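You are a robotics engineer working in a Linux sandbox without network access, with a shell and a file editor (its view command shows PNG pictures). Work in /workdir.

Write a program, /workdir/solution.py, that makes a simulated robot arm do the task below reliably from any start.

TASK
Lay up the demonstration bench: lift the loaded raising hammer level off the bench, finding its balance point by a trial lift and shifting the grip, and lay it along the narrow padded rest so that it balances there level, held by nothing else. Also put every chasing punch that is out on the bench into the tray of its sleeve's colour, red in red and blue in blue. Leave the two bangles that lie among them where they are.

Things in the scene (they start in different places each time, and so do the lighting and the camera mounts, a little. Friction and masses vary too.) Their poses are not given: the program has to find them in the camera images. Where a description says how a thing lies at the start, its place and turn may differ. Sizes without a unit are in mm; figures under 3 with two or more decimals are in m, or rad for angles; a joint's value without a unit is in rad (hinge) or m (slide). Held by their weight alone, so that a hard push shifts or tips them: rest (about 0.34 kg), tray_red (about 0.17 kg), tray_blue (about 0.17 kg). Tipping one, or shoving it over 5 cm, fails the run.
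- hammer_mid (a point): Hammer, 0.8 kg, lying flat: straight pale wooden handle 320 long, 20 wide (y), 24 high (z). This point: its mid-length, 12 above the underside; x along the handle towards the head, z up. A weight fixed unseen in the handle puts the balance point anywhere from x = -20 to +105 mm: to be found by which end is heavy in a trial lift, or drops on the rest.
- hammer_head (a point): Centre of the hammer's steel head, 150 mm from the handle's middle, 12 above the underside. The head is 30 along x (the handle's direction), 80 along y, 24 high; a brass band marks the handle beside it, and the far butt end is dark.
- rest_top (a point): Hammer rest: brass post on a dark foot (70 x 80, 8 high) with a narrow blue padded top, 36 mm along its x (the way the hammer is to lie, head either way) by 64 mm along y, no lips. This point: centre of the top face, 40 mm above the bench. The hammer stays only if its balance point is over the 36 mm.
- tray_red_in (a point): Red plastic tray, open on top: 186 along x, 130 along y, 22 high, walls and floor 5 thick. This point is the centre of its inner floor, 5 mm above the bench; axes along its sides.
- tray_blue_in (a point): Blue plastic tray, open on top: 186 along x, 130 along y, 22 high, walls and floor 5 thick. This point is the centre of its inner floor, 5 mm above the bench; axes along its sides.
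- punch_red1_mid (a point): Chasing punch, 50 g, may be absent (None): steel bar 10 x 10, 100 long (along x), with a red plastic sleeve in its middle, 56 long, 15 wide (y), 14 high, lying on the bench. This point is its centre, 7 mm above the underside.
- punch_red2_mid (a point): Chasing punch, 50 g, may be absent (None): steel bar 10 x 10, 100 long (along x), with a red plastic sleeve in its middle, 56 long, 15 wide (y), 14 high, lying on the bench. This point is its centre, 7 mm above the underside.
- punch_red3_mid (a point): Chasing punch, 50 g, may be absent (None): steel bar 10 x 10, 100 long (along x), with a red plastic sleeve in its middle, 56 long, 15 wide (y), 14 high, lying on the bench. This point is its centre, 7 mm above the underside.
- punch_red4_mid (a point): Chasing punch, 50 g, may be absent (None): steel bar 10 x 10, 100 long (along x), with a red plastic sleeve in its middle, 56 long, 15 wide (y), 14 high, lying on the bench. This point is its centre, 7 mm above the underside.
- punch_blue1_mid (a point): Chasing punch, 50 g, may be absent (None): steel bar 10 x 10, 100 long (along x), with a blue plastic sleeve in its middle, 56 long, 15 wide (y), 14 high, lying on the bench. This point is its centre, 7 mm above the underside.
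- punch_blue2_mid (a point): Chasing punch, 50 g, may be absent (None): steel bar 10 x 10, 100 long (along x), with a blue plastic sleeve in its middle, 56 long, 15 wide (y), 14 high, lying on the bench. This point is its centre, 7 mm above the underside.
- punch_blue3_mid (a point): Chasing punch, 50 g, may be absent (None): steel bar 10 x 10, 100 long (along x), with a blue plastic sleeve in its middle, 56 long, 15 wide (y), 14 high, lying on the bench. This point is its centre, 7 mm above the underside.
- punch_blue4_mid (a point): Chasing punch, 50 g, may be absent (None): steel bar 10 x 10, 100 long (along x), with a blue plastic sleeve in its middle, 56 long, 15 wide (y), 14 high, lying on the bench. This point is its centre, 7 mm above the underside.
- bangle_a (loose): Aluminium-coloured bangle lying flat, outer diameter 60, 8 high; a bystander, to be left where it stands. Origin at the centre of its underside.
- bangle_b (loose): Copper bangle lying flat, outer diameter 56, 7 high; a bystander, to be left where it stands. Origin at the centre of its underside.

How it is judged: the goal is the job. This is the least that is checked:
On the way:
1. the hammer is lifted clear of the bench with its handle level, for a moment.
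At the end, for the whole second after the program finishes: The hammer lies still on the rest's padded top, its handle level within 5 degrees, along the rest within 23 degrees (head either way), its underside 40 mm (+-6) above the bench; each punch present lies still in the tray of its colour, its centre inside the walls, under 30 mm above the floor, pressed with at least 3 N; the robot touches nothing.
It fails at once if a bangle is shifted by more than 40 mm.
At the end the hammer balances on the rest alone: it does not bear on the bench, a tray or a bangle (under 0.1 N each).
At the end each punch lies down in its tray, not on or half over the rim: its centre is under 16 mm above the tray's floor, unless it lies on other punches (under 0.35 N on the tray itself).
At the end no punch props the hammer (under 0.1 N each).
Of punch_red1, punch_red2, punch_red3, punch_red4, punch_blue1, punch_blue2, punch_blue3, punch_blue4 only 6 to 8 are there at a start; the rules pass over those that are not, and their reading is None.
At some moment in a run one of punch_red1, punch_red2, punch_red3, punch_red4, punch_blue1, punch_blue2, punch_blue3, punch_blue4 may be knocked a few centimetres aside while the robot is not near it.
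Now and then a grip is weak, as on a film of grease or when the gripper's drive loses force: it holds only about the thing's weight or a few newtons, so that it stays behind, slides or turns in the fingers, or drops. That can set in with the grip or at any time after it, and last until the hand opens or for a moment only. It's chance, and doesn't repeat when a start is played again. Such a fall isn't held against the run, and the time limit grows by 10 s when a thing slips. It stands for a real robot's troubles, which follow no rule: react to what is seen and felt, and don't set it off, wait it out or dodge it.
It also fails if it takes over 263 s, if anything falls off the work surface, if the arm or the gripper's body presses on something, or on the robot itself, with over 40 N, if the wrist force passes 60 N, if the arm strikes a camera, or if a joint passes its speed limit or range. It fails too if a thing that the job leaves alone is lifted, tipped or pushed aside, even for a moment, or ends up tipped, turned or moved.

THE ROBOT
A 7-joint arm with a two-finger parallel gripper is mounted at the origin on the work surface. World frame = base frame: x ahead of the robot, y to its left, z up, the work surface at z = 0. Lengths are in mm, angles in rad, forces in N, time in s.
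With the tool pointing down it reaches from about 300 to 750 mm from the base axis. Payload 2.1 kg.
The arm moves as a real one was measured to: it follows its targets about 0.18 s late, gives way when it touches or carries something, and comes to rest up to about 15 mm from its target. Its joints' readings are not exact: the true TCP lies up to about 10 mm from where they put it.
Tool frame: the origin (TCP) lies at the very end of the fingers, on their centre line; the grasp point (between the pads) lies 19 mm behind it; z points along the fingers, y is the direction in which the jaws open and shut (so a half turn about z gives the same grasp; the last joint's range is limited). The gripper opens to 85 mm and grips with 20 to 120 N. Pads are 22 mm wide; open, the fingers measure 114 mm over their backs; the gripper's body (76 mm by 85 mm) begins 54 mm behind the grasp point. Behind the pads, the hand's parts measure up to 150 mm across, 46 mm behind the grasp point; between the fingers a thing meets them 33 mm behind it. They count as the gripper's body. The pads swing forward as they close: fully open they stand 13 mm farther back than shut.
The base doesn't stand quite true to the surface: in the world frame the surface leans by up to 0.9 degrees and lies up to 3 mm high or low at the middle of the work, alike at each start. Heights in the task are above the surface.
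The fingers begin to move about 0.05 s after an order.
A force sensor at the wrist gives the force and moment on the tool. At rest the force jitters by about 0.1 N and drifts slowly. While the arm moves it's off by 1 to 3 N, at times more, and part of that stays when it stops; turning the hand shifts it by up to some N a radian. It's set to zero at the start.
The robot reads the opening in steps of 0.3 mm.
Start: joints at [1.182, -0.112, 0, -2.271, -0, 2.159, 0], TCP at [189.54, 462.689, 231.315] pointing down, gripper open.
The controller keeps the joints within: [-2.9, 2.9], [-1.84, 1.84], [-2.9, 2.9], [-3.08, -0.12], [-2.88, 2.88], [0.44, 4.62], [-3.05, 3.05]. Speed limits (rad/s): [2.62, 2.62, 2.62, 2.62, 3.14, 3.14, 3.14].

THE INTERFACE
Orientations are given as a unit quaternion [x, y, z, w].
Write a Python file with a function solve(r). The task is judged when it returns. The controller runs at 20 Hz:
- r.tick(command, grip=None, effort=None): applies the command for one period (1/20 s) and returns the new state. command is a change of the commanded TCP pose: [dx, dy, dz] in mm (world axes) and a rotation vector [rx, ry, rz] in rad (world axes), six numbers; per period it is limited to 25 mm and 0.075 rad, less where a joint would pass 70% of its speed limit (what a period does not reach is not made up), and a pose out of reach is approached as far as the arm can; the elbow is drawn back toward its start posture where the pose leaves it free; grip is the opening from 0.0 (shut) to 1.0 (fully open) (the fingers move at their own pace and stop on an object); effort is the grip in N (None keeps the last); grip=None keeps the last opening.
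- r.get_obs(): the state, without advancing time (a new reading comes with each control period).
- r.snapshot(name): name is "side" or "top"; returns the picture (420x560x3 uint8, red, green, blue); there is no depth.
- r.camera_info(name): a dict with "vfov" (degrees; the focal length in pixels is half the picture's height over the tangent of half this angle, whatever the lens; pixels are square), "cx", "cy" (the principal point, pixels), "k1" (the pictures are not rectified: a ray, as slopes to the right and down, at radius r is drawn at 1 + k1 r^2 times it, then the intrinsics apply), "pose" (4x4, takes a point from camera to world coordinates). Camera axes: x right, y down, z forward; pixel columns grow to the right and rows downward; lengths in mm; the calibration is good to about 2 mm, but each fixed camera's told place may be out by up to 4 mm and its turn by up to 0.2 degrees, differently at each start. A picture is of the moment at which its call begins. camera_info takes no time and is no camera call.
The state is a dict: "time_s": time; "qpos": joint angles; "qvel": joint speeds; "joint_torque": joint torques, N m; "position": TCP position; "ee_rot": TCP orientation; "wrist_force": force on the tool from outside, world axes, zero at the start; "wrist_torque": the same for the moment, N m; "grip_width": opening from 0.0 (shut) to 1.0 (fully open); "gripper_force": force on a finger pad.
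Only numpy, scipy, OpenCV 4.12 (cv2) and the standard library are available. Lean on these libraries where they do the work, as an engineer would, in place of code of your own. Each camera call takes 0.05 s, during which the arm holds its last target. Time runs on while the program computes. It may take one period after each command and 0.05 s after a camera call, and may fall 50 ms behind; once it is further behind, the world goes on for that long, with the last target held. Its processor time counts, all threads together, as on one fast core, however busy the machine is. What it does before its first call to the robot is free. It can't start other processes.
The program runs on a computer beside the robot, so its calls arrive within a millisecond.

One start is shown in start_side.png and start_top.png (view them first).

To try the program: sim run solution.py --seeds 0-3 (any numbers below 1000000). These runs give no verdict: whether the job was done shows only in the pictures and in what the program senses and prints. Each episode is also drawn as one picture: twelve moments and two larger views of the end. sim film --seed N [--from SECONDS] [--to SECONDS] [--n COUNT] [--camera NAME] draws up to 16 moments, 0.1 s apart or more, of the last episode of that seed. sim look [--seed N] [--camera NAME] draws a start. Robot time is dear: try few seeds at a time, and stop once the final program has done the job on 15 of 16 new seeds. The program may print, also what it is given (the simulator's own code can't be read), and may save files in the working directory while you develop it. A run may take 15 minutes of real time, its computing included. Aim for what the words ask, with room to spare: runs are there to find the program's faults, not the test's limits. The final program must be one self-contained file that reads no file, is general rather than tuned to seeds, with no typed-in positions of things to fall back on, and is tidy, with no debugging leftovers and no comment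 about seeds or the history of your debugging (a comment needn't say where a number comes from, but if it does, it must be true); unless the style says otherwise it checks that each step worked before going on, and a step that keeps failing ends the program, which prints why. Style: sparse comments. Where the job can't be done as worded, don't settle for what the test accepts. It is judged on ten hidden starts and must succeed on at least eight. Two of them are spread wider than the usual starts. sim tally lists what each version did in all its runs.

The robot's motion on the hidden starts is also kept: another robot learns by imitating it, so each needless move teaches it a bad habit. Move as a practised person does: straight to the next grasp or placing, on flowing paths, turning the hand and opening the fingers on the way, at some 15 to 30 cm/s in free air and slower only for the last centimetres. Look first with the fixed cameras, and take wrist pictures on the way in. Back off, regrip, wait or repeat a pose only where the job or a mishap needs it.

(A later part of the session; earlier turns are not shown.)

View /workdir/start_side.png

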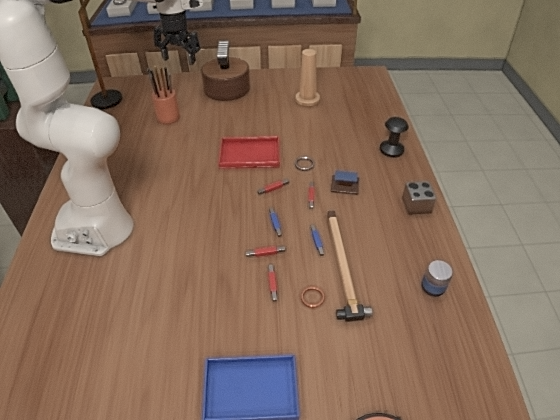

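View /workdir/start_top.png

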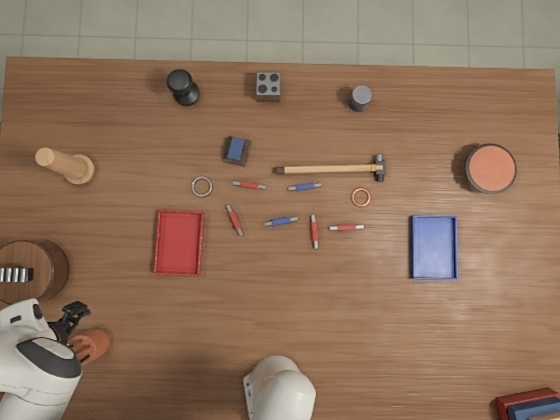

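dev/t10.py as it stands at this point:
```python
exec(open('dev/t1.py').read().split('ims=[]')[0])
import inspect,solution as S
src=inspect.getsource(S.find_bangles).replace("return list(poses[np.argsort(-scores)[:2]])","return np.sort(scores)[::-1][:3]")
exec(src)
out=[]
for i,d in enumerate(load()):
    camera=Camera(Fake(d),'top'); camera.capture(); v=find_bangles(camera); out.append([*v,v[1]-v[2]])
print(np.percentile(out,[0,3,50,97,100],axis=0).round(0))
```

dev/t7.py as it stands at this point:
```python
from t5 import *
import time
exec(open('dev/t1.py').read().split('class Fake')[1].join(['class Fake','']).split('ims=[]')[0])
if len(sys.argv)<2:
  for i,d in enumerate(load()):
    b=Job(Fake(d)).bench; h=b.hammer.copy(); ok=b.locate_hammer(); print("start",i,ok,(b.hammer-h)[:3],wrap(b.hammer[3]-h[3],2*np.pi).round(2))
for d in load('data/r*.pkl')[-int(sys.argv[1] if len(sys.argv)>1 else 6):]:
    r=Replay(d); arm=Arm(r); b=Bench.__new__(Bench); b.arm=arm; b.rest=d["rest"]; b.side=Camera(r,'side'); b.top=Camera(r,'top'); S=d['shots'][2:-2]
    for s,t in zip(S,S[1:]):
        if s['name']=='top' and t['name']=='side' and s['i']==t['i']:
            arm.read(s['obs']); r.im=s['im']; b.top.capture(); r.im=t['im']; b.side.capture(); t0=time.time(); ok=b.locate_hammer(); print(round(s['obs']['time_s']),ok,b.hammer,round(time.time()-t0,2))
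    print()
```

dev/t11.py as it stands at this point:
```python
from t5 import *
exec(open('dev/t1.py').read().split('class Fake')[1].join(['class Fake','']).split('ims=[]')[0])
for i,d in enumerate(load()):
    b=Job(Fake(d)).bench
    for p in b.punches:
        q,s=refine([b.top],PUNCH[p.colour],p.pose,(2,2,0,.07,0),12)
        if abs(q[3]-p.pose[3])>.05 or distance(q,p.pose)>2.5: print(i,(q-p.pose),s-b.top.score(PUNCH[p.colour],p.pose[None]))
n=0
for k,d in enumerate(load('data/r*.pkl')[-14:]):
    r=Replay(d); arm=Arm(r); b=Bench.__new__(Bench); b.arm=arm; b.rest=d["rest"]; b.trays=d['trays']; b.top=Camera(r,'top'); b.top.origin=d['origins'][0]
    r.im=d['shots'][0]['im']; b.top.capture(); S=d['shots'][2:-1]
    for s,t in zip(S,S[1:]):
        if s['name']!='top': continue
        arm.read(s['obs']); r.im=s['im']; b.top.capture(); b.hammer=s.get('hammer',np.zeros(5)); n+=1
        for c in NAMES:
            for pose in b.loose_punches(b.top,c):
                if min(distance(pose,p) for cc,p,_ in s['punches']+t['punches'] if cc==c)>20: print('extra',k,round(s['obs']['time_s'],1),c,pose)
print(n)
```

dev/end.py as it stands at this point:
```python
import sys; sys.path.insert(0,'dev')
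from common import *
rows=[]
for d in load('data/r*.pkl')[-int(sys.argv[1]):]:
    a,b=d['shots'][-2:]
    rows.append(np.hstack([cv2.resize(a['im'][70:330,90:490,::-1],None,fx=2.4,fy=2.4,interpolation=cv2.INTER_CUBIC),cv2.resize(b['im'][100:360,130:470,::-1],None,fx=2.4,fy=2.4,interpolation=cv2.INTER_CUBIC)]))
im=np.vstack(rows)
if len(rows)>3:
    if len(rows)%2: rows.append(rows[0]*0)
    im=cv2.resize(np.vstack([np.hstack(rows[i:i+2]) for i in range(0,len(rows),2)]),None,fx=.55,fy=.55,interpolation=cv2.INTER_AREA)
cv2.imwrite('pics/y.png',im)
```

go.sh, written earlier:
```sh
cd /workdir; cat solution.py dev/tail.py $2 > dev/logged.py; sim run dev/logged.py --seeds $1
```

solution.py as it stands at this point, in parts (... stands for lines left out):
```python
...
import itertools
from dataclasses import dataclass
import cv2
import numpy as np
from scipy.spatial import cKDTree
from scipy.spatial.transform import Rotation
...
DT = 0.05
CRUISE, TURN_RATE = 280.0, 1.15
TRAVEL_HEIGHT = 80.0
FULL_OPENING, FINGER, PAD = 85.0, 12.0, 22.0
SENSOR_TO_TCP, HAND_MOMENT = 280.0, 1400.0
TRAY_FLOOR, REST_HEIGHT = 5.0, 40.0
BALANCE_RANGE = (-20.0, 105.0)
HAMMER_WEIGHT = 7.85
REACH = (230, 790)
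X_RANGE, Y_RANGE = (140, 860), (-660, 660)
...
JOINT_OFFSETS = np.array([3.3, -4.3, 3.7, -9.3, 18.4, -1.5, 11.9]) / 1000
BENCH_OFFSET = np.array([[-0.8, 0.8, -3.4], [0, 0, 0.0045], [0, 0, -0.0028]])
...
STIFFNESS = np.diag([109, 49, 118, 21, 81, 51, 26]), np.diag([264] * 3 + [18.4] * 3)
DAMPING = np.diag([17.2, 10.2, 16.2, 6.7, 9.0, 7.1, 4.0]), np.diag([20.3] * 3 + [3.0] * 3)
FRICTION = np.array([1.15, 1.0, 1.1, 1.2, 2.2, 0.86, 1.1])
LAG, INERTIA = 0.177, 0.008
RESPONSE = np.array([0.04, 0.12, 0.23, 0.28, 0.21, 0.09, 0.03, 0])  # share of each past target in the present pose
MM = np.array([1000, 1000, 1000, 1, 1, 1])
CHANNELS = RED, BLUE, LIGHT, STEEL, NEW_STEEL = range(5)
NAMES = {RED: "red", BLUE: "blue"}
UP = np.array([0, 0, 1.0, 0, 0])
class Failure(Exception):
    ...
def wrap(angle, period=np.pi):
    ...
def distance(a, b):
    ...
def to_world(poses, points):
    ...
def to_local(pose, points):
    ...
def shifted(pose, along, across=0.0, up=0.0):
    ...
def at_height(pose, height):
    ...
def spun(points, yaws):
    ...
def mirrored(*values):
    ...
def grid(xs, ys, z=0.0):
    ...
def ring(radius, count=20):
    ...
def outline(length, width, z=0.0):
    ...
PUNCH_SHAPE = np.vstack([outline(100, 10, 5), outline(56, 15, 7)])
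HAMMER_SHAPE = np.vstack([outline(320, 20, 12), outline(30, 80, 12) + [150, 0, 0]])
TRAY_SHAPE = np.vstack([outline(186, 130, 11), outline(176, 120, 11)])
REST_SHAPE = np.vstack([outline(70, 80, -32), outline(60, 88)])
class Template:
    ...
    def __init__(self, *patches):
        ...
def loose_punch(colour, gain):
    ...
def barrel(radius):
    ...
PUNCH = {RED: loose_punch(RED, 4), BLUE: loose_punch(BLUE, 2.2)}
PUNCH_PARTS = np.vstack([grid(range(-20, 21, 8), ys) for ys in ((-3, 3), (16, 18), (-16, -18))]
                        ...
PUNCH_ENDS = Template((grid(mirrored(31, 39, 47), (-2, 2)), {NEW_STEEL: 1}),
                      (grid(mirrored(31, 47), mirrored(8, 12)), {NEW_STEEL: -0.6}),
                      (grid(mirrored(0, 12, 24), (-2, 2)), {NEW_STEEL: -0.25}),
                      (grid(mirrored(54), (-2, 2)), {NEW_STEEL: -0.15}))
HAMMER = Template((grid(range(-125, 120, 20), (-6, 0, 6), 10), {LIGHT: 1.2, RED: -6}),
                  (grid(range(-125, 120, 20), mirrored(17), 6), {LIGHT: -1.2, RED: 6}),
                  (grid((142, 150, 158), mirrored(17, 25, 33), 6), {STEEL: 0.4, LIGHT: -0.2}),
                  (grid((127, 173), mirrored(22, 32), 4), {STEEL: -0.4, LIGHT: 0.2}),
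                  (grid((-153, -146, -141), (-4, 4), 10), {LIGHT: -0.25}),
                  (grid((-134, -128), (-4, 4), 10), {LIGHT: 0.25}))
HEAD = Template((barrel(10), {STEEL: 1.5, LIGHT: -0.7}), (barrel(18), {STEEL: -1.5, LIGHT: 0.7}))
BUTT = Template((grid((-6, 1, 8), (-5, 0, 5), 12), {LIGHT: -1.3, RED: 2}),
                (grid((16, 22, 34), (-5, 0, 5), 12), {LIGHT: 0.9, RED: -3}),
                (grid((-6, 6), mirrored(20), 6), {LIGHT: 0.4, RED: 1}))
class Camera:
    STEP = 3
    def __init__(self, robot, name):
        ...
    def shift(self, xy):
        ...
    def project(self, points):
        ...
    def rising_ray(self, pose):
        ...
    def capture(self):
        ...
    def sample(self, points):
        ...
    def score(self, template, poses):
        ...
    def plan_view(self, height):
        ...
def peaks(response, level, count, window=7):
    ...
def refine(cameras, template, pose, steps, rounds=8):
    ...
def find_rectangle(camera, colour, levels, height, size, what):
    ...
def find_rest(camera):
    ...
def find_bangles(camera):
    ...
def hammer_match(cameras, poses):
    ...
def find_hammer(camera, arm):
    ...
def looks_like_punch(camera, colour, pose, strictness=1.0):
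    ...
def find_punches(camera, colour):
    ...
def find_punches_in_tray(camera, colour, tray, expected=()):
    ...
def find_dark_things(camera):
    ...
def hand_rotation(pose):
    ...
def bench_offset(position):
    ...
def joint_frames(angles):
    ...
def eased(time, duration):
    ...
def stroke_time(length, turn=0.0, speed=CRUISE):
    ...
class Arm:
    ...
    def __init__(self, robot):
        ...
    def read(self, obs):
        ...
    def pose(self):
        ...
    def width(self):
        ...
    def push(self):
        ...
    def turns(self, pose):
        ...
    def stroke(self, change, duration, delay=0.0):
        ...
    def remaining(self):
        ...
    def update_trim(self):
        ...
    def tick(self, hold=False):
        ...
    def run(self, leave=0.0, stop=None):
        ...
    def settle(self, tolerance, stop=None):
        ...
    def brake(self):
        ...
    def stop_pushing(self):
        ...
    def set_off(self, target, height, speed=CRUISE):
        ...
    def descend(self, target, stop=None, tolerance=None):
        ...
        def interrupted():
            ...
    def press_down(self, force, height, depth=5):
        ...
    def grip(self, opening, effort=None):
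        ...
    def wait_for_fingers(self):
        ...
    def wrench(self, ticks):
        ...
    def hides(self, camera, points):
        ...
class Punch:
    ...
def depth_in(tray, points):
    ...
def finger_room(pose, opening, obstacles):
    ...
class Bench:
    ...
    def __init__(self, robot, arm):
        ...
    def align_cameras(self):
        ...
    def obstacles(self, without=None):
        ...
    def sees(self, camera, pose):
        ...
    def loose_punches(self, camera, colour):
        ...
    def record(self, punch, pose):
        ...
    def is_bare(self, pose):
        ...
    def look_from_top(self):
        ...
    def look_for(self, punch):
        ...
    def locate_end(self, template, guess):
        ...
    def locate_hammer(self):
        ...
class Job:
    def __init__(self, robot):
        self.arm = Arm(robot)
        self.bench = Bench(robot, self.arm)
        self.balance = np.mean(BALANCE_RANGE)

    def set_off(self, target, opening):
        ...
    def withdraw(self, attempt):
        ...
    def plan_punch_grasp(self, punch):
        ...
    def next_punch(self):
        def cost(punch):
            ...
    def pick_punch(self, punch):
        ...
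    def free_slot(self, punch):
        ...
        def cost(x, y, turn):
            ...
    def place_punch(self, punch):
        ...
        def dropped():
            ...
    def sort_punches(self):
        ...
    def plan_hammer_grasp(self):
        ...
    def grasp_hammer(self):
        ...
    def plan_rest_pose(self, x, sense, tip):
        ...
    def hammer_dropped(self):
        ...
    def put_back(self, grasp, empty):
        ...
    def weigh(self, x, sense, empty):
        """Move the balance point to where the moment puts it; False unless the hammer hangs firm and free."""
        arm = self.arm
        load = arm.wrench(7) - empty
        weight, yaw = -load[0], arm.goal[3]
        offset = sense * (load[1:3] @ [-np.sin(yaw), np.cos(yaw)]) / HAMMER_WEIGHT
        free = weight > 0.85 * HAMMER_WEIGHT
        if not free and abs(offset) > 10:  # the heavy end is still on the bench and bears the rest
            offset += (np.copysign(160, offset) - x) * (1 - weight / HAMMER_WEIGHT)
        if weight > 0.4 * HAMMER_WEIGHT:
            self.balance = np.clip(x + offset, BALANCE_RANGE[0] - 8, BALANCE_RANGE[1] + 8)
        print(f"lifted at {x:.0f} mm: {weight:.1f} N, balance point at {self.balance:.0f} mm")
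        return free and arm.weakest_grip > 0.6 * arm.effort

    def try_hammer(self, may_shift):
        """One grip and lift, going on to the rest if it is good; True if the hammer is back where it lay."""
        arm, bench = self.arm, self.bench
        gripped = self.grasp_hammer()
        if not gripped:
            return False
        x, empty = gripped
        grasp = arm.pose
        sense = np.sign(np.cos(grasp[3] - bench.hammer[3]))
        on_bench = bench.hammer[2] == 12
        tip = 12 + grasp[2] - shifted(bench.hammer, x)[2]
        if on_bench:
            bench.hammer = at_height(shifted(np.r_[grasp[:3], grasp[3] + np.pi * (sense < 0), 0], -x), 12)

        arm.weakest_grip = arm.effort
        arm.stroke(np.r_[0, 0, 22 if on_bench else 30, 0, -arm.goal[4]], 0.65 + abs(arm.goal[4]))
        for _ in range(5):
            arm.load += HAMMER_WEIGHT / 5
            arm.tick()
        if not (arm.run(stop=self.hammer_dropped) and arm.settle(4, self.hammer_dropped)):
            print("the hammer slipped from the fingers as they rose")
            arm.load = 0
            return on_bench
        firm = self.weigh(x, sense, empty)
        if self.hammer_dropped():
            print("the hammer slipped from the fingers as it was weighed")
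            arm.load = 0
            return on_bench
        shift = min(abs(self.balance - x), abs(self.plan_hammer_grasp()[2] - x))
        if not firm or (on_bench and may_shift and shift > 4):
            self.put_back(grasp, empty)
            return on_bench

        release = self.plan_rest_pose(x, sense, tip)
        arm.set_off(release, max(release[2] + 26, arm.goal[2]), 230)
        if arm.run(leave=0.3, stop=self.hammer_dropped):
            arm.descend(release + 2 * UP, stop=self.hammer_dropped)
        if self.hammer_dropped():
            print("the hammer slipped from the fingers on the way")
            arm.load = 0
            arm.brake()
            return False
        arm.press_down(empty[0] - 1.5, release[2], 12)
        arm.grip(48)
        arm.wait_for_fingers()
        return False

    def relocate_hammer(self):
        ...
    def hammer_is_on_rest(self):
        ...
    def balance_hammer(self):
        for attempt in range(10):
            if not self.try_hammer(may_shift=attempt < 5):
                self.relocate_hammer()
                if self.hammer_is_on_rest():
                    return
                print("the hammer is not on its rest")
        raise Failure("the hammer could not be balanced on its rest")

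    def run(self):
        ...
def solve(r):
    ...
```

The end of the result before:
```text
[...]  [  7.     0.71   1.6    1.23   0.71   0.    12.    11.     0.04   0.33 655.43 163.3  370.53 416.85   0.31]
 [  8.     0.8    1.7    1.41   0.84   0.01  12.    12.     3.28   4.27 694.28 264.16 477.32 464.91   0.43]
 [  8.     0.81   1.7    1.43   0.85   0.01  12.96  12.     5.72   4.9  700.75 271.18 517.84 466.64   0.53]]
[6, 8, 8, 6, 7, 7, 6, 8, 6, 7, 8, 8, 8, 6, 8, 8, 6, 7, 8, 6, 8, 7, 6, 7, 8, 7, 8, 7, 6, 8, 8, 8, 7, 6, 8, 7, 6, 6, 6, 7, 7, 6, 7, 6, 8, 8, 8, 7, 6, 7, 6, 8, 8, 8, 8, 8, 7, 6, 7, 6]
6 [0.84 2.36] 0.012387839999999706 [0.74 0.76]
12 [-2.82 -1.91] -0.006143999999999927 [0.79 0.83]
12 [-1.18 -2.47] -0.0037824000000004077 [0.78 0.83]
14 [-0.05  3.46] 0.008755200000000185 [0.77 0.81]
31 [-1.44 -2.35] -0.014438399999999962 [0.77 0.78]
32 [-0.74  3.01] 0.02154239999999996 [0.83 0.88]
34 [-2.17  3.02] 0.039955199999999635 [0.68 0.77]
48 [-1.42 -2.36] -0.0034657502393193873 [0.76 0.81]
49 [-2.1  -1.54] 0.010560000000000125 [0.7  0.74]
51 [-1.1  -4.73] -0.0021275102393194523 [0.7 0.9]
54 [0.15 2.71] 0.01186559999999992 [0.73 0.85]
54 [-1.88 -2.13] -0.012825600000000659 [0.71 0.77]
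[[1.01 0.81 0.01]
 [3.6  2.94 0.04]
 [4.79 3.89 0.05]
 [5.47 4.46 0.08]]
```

```bash
cd /workdir; export OMP_NUM_THREADS=1; python3 dev/t10.py; python3 dev/t7.py 8 | head -40; python3 dev/t11.py | tail; python3 -m pyflakes solution.py; awk 'length>120' solution.py; unset OMP_NUM_THREADS; sh dev/go.sh 200-203; python3 dev/end.py 4
```

View /workdir/pics/y.png

```text
[[105.  68.  29.  14.]
 [109.  74.  31.  18.]
 [135. 100.  45.  53.]
 [145. 132.  66.  85.]
 [148. 135.  70.  92.]]
55 True [ 597.39 -141.65   52.      4.86    0.  ] 0.29

62 True [ 654.92 -147.28   52.      4.5     0.  ] 0.28

70 True [633.74 155.51  52.     4.61   0.  ] 0.17

62 True [691.11  46.11  52.     1.67   0.  ] 0.17

68 True [687.76 -52.07  12.     1.75   0.  ] 0.18
78 True [654.84 232.91  56.11   1.73   0.25] 0.19
87 True [650.08 234.24  52.01   1.73   0.23] 0.19
91 True [651.82 235.24  52.5    1.75   0.23] 0.21
96 True [653.11 235.26  52.42   1.75   0.24] 0.28
101 True [653.45 234.65  52.9    1.76   0.23] 0.26
106 True [654.52 236.14  50.66   1.76   0.24] 0.21
110 True [652.56 233.47  57.15   1.75   0.21] 0.2
115 True [653.69 234.46  56.16   1.75   0.22] 0.18

65 True [596.   132.99  12.     1.79   0.  ] 0.17
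74 True [598.06 -81.12  49.49   1.71   0.19] 0.18
82 True [ 610.26 -153.62   49.58    1.7    -0.23] 0.17
91 True [599.65 -78.51  50.54   1.71   0.18] 0.17
99 True [ 610.09 -153.68   48.81    1.71   -0.23] 0.17
107 True [599.18 -81.3   49.97   1.72   0.19] 0.17
116 True [ 610.52 -154.28   47.68    1.7    -0.22] 0.16
120 True [ 611.77 -155.06   47.6     1.7    -0.23] 0.17
128 True [599.9  -79.02  49.51   1.72   0.19] 0.19

67 True [638.59  70.46  52.     4.61   0.  ] 0.19

71 True [665.54  98.49  38.72   1.73  -0.18] 0.2
81 True [656.04 233.23  55.26   1.73   0.25] 0.22
90 True [658.98 198.23  52.     1.71   0.  ] 0.31

389
seed 200: ran (65.62 s, 0.47 s of it while the program computed)
  peaks (forces smoothed over 0.04 s; joint_speed as a share of its limit): {'wrist_N': 8.92, 'joint_speed': 0.5}
  printed:
    [51.6] lifted at 42 mm: 7.9 N, balance point at 90 mm
    [55.6] lifted at 90 mm: 8.7 N, balance point at 94 mm
    [59.1] lifted at 94 mm: 7.7 N, balance point at 94 mm
    [63.9] done
    [(0, 'stowed', 1), (0, 'stowed', 1), (0, 'stowed', 1), (0, 'stowed', 1), (1, 'stowed', 1), (1, 'stowed', 1), (1, 'stowed', 1)] balance 94 hammer [667.46 -15.54  52.     1.47   0.  ] on pad [1.73 4.15]
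seed 201: ran (59.81 s, 0.46 s of it while the program computed)
  peaks (forces smoothed over 0.04 s; joint_speed as a share of its limit): {'wrist_N': 9.35, 'joint_speed': 0.49}
  printed:
    [44.9] lifted at 42 mm: 7.3 N, balance point at 6 mm
    [49.0] lifted at 6 mm: 7.5 N, balance point at -1 mm
    [52.5] lifted at -1 mm: 7.6 N, balance point at 1 mm
    [58.1] done
    [(0, 'stowed', 1), (0, 'stowed', 1), (0, 'stowed', 1), (1, 'stowed', 1), (1, 'stowed', 1), (1, 'stowed', 1)] balance 1 hammer [670.67 214.64  52.     1.67   0.  ] on pad [-2.53  3.53]
seed 202: ran (60.8 s, 0.45 s of it while the program computed)
  peaks (forces smoothed over 0.04 s; joint_speed as a share of its limit): {'wrist_N': 8.99, 'joint_speed': 0.54}
  printed:
    [54.4] lifted at 42 mm: 7.9 N, balance point at 46 mm
    [59.1] done
    [(0, 'stowed', 1), (0, 'stowed', 1), (0, 'stowed', 1), (0, 'stowed', 1), (1, 'stowed', 1), (1, 'stowed', 1), (1, 'stowed', 1)] balance 46 hammer [658.69  29.93  52.     1.68   0.  ] on pad [-3.37  1.98]
seed 203: ran (66.88 s, 0.58 s of it while the program computed)
  peaks (forces smoothed over 0.04 s; joint_speed as a share of its limit): {'wrist_N': 8.84, 'joint_speed': 0.49}
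  printed:
    [55.8] lifted at 42 mm: 7.9 N, balance point at 86 mm
    [59.6] lifted at 86 mm: 7.5 N, balance point at 89 mm
    [65.1] done
    [(0, 'stowed', 1), (0, 'stowed', 1), (0, 'stowed', 1), (0, 'stowed', 1), (1, 'stowed', 1), (1, 'stowed', 1), (1, 'stowed', 1)] balance 89 hammer [619.24 208.05  52.     4.75   0.  ] on pad [-3.1   3.34]
seed 200 drawn, picture: /workdir/pics/film_81_200.png
seed 201 drawn, picture: /workdir/pics/film_81_201.png
seed 202 drawn, picture: /workdir/pics/film_81_202.png
seed 203 drawn, picture: /workdir/pics/film_81_203.png
4 run
```

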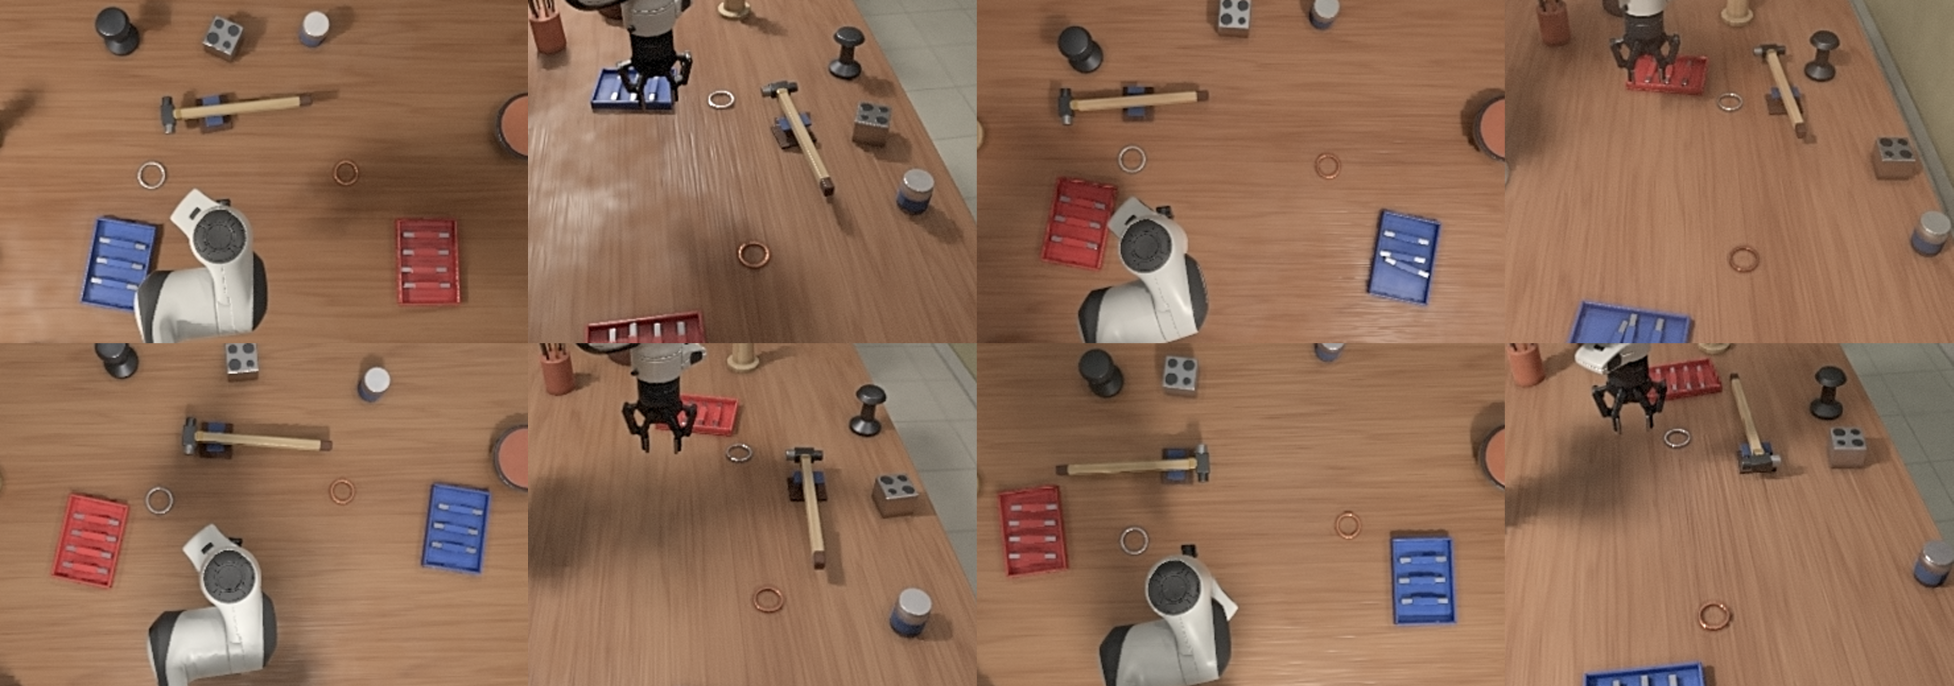

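```bash
cd /workdir; python3 - <<'E'
s=open('solution.py').read()
s=s.replace("def try_hammer(self, may_shift):","def try_hammer(self, tolerance):")
s=s.replace("(on_bench and may_shift and shift > 4)","(on_bench and shift > tolerance)")
s=s.replace("""        for attempt in range(10):
            if not self.try_hammer(may_shift=attempt < 5):""","""        for tolerance in [4] + [12] * 4 + [np.inf] * 5:  # how far off balance the grip may be
            if not self.try_hammer(tolerance):""")
open('solution.py','w').write(s)
E
grep -n "#\|may_shift" solution.py; python3 -m pyflakes solution.py; sim run solution.py --seeds 210-213
```

```text
26:# Calibration against the cameras and by touch: the joints' zero errors, and the bench's frame
27:# in the world, linear in (1, x - 500, y).
31:# Arm model, fitted to logged motion (SI units): per joint, then per TCP axis.
36:RESPONSE = np.array([0.04, 0.12, 0.23, 0.28, 0.21, 0.09, 0.03, 0])  # share of each past target in the present pose
48:# ---------------------------------------------------------------- geometry
109:# ---------------------------------------------------------------- vision
189:        red = np.minimum(red, 0.28 * self.brightness ** 2)  # dark flanks would look reddest
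361:# ---------------------------------------------------------------- motion
602:# ---------------------------------------------------------------- the job
608:    state: str = "out"  # out, held, stowed, doubtful (let go in its tray, not seated) or lost
779:    # ------------------------------------------------------------ punches
890:    # ------------------------------------------------------------ hammer
960:        if not free and abs(offset) > 10:  # the heavy end is still on the bench and bears the rest
1030:        for tolerance in [4] + [12] * 4 + [np.inf] * 5:  # how far off balance the grip may be
seed 210: ran (56.99 s, 0.34 s of it while the program computed)
  peaks (forces smoothed over 0.04 s; joint_speed as a share of its limit): {'wrist_N': 8.43, 'joint_speed': 0.46}
  printed:
    lifted at 42 mm: 7.1 N, balance point at 90 mm
    lifted at 90 mm: 7.0 N, balance point at 93 mm
    done
seed 211: ran (60.35 s, 0.45 s of it while the program computed)
  peaks (forces smoothed over 0.04 s; joint_speed as a share of its limit): {'wrist_N': 8.61, 'joint_speed': 0.49}
  printed:
    lifted at 42 mm: 7.0 N, balance point at 24 mm
    lifted at 24 mm: 7.5 N, balance point at 22 mm
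    done
seed 212: ran (48.98 s, 0.53 s of it while the program computed)
  peaks (forces smoothed over 0.04 s; joint_speed as a share of its limit): {'wrist_N': 9.43, 'joint_speed': 0.52}
  printed:
    lifted at 42 mm: 7.4 N, balance point at 45 mm
    done
seed 213: ran (67.86 s, 0.46 s of it while the program computed)
  peaks (forces smoothed over 0.04 s; joint_speed as a share of its limit): {'wrist_N': 8.5, 'joint_speed': 0.51}
  printed:
    a blue punch slipped from the fingers
    lifted at 42 mm: 7.5 N, balance point at 65 mm
    lifted at 65 mm: 7.3 N, balance point at 67 mm
    done
seed 210 drawn, picture: /workdir/pics/film_85_210.png
seed 211 drawn, picture: /workdir/pics/film_85_211.png
seed 212 drawn, picture: /workdir/pics/film_85_212.png
seed 213 drawn, picture: /workdir/pics/film_85_213.png
4 run
```

```bash
cd /workdir; grep -rhoE "lifted at -?[0-9]+ mm: [0-9.]+ N" /tmp/bash_jobs.*/*/stdout 2>/dev/null | awk '{print $5}' | sort -n | tr '\n' ' '
```

View /workdir/pics/film_85_213.png

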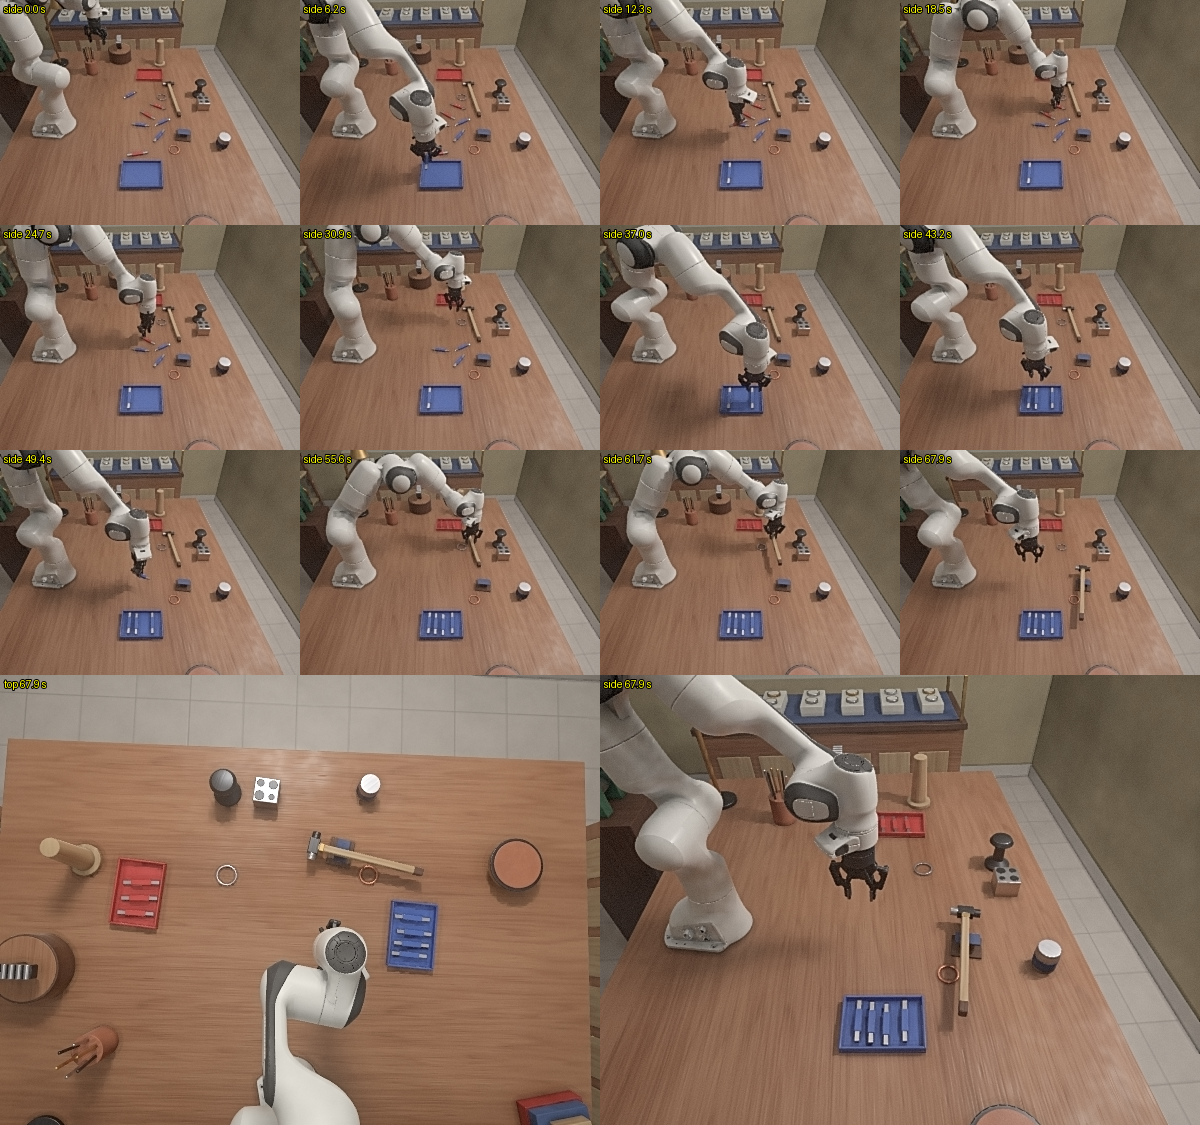

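```bash
cd /workdir; python3 - <<'E'
s=open('solution.py').read()
s=s.replace("""        self.balance = np.mean(BALANCE_RANGE)
""","""        self.balance, self.weight = np.mean(BALANCE_RANGE), HAMMER_WEIGHT
""")
s=s.replace("""        free = weight > 0.85 * HAMMER_WEIGHT
""","""        free = weight > 0.85 * self.weight
""")
s=s.replace("(1 - weight / HAMMER_WEIGHT)","(1 - weight / self.weight)")
s=s.replace("""BALANCE_RANGE[1] + 8)
""","""BALANCE_RANGE[1] + 8)
            self.weight = np.clip((self.weight + weight) / 2, 0.8 * HAMMER_WEIGHT, HAMMER_WEIGHT)
""")
open('solution.py','w').write(s)
E
sed -n 950,970p solution.py; python3 -m pyflakes solution.py; sim run solution.py --seeds 220-223
cat > dev/ends.py <<'E'
import sys,glob,cv2,numpy as np
R=[]
for s in range(int(sys.argv[1]),int(sys.argv[2])+1):
    im=cv2.imread(sorted(glob.glob(f'pics/film_*_{s}.png'))[-1])[675:]
    t=np.hstack([im[50:330,40:560],im[110:390,740:1140]]); cv2.putText(t,str(s),(4,20),0,.7,(0,255,0),2); R.append(t)
cv2.imwrite('pics/y.png',cv2.resize(np.vstack(R),None,fx=1.6,fy=1.6,interpolation=cv2.INTER_CUBIC))
E
python3 dev/ends.py 220 223
```

View /workdir/pics/y.png

```text
        arm.grip(self.plan_hammer_grasp()[1])
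        arm.wait_for_fingers()

    def weigh(self, x, sense, empty):
        """Move the balance point to where the moment puts it; False unless the hammer hangs firm and free."""
        arm = self.arm
        load = arm.wrench(7) - empty
        weight, yaw = -load[0], arm.goal[3]
        offset = sense * (load[1:3] @ [-np.sin(yaw), np.cos(yaw)]) / HAMMER_WEIGHT
        free = weight > 0.85 * self.weight
        if not free and abs(offset) > 10:  # the heavy end is still on the bench and bears the rest
            offset += (np.copysign(160, offset) - x) * (1 - weight / self.weight)
        if weight > 0.4 * HAMMER_WEIGHT:
            self.balance = np.clip(x + offset, BALANCE_RANGE[0] - 8, BALANCE_RANGE[1] + 8)
            self.weight = np.clip((self.weight + weight) / 2, 0.8 * HAMMER_WEIGHT, HAMMER_WEIGHT)
        print(f"lifted at {x:.0f} mm: {weight:.1f} N, balance point at {self.balance:.0f} mm")
        return free and arm.weakest_grip > 0.6 * arm.effort

    def try_hammer(self, tolerance):
        """One grip and lift, going on to the rest if it is good; True if the hammer is back where it lay."""
        arm, bench = self.arm, self.bench
seed 220: ran (63.99 s, 0.34 s of it while the program computed)
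  peaks (forces smoothed over 0.04 s; joint_speed as a share of its limit): {'wrist_N': 8.63, 'joint_speed': 0.51}
  printed:
    lifted at 42 mm: 7.5 N, balance point at 74 mm
    lifted at 74 mm: 7.6 N, balance point at 77 mm
    done
seed 221: ran (61.78 s, 0.23 s of it while the program computed)
  peaks (forces smoothed over 0.04 s; joint_speed as a share of its limit): {'wrist_N': 8.61, 'joint_speed': 0.48}
  printed:
    a blue punch slipped from the fingers
    lifted at 42 mm: 7.5 N, balance point at 9 mm
    lifted at 9 mm: 7.3 N, balance point at 5 mm
    done
seed 222: ran (56.65 s, 0.4 s of it while the program computed)
  peaks (forces smoothed over 0.04 s; joint_speed as a share of its limit): {'wrist_N': 8.37, 'joint_speed': 0.5}
  printed:
    lifted at 42 mm: 7.2 N, balance point at 90 mm
    lifted at 90 mm: 7.0 N, balance point at 95 mm
    done
seed 223: ran (61.31 s, 0.36 s of it while the program computed)
  peaks (forces smoothed over 0.04 s; joint_speed as a share of its limit): {'wrist_N': 9.23, 'joint_speed': 0.54}
  printed:
    lifted at 42 mm: 8.0 N, balance point at 41 mm
    done
seed 220 drawn, picture: /workdir/pics/film_89_220.png
seed 221 drawn, picture: /workdir/pics/film_89_221.png
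seed 222 drawn, picture: /workdir/pics/film_89_222.png
seed 223 drawn, picture: /workdir/pics/film_89_223.png
4 run
```

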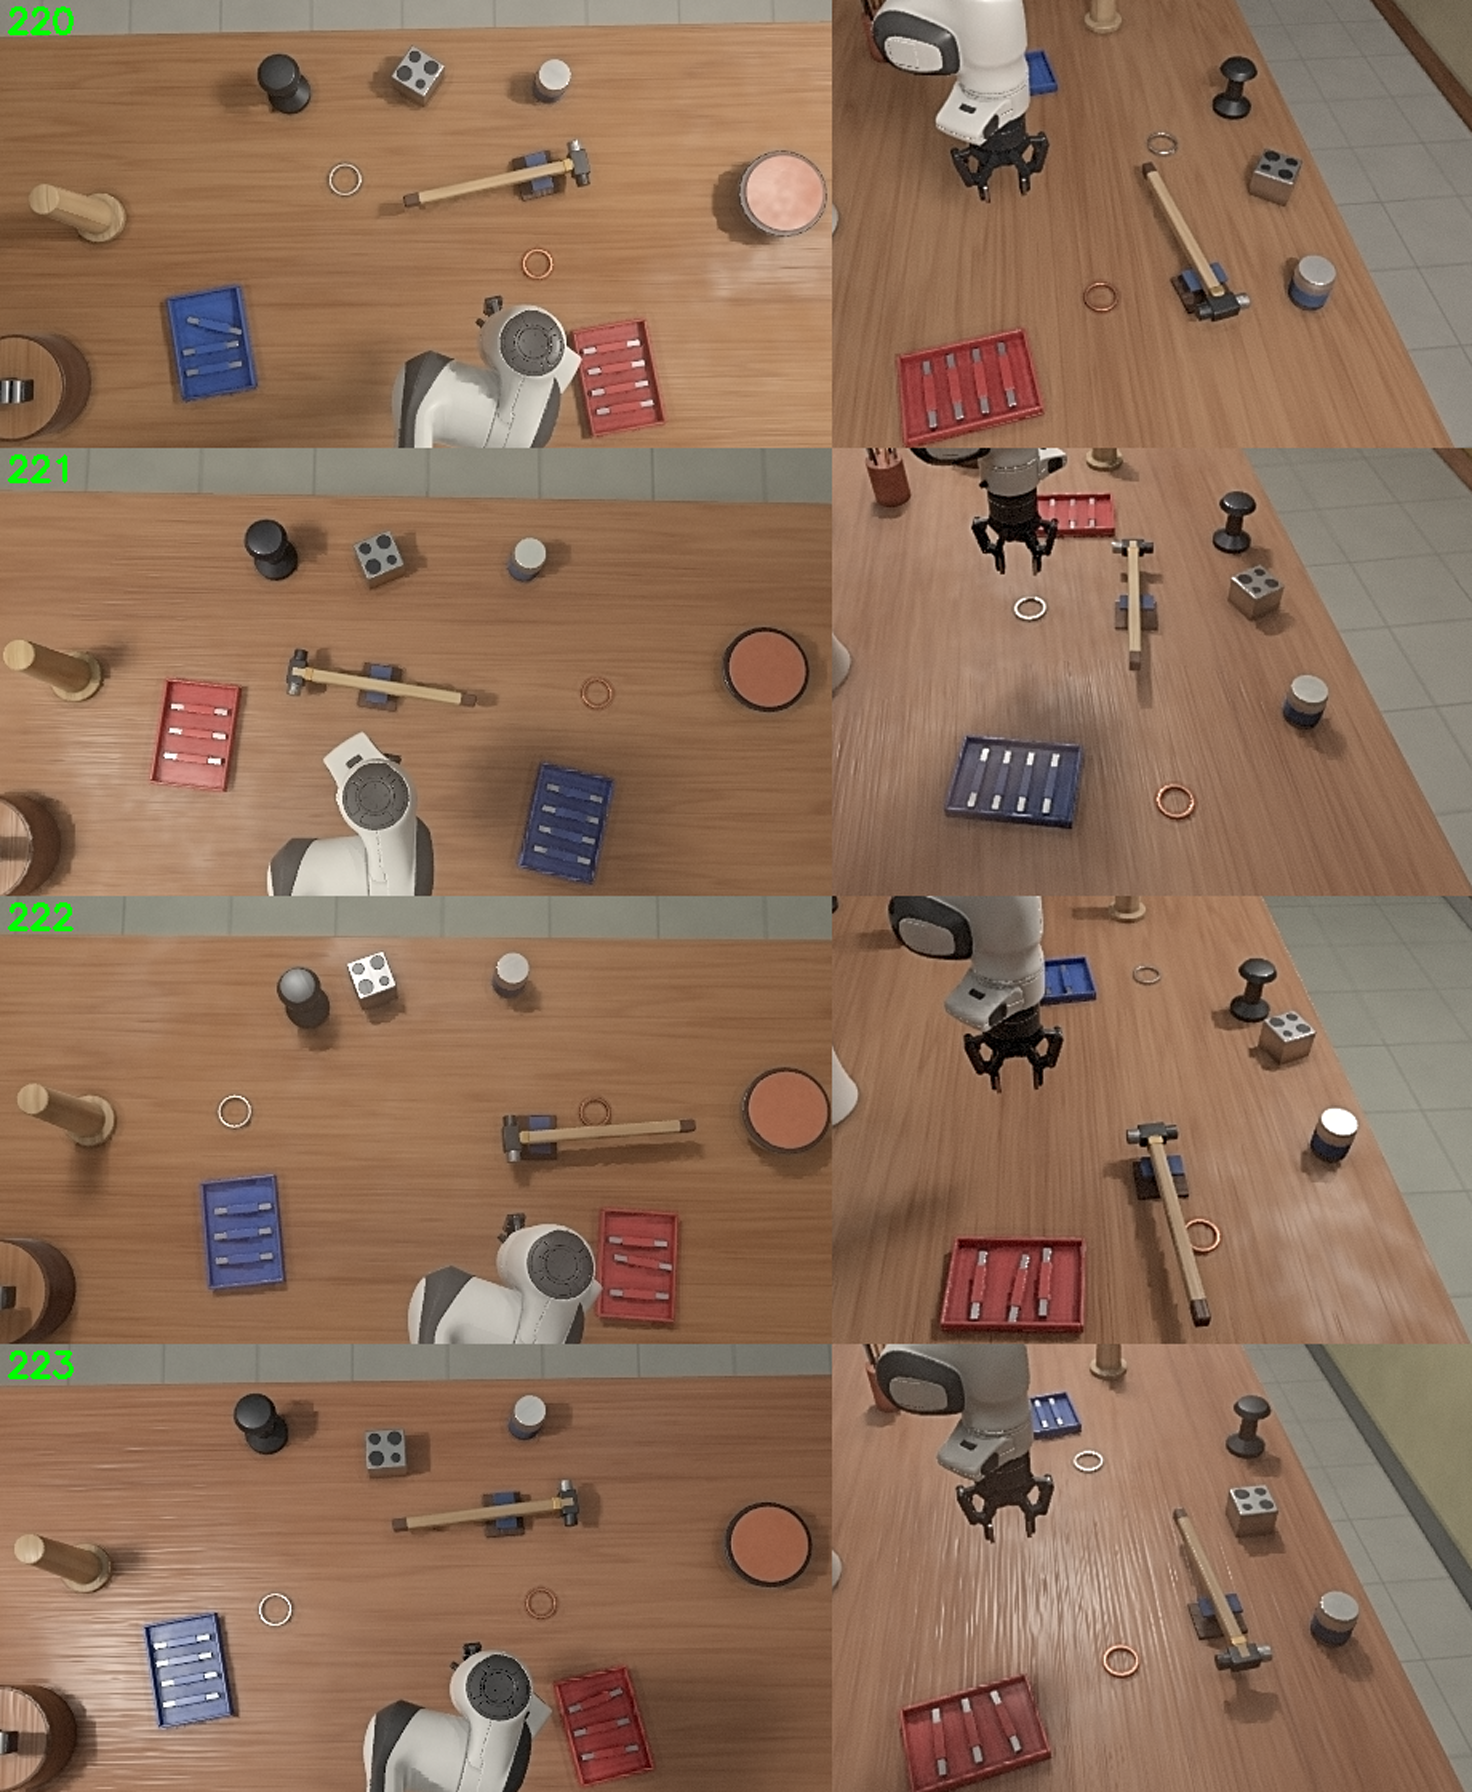

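```bash
cd /workdir; sim run solution.py --seeds 224-227 | grep -v drawn; python3 dev/ends.py 224 227
```

View /workdir/pics/y.png

```text
seed 224: ran (60.47 s, 0.22 s of it while the program computed)
  peaks (forces smoothed over 0.04 s; joint_speed as a share of its limit): {'wrist_N': 8.68, 'joint_speed': 0.41}
  printed:
    lifted at 42 mm: 7.7 N, balance point at 85 mm
    lifted at 85 mm: 7.4 N, balance point at 87 mm
    done
seed 225: ran (57.34 s, 0.34 s of it while the program computed)
  peaks (forces smoothed over 0.04 s; joint_speed as a share of its limit): {'wrist_N': 9.24, 'joint_speed': 0.54}
  printed:
    lifted at 42 mm: 8.0 N, balance point at 52 mm
    lifted at 52 mm: 7.8 N, balance point at 54 mm
    done
seed 226: ran (67.46 s, 0.61 s of it while the program computed)
  peaks (forces smoothed over 0.04 s; joint_speed as a share of its limit): {'wrist_N': 8.42, 'joint_speed': 0.5}
  printed:
    a red punch slipped from the fingers
    lifted at 42 mm: 7.0 N, balance point at 84 mm
    the hammer slipped from the fingers as they rose
    lifted at 84 mm: 7.3 N, balance point at 88 mm
    done
seed 227: ran (54.61 s, 0.41 s of it while the program computed)
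  peaks (forces smoothed over 0.04 s; joint_speed as a share of its limit): {'wrist_N': 9.54, 'joint_speed': 0.37}
  printed:
    lifted at 42 mm: 8.3 N, balance point at 90 mm
    lifted at 90 mm: 8.4 N, balance point at 89 mm
    done
4 run
```

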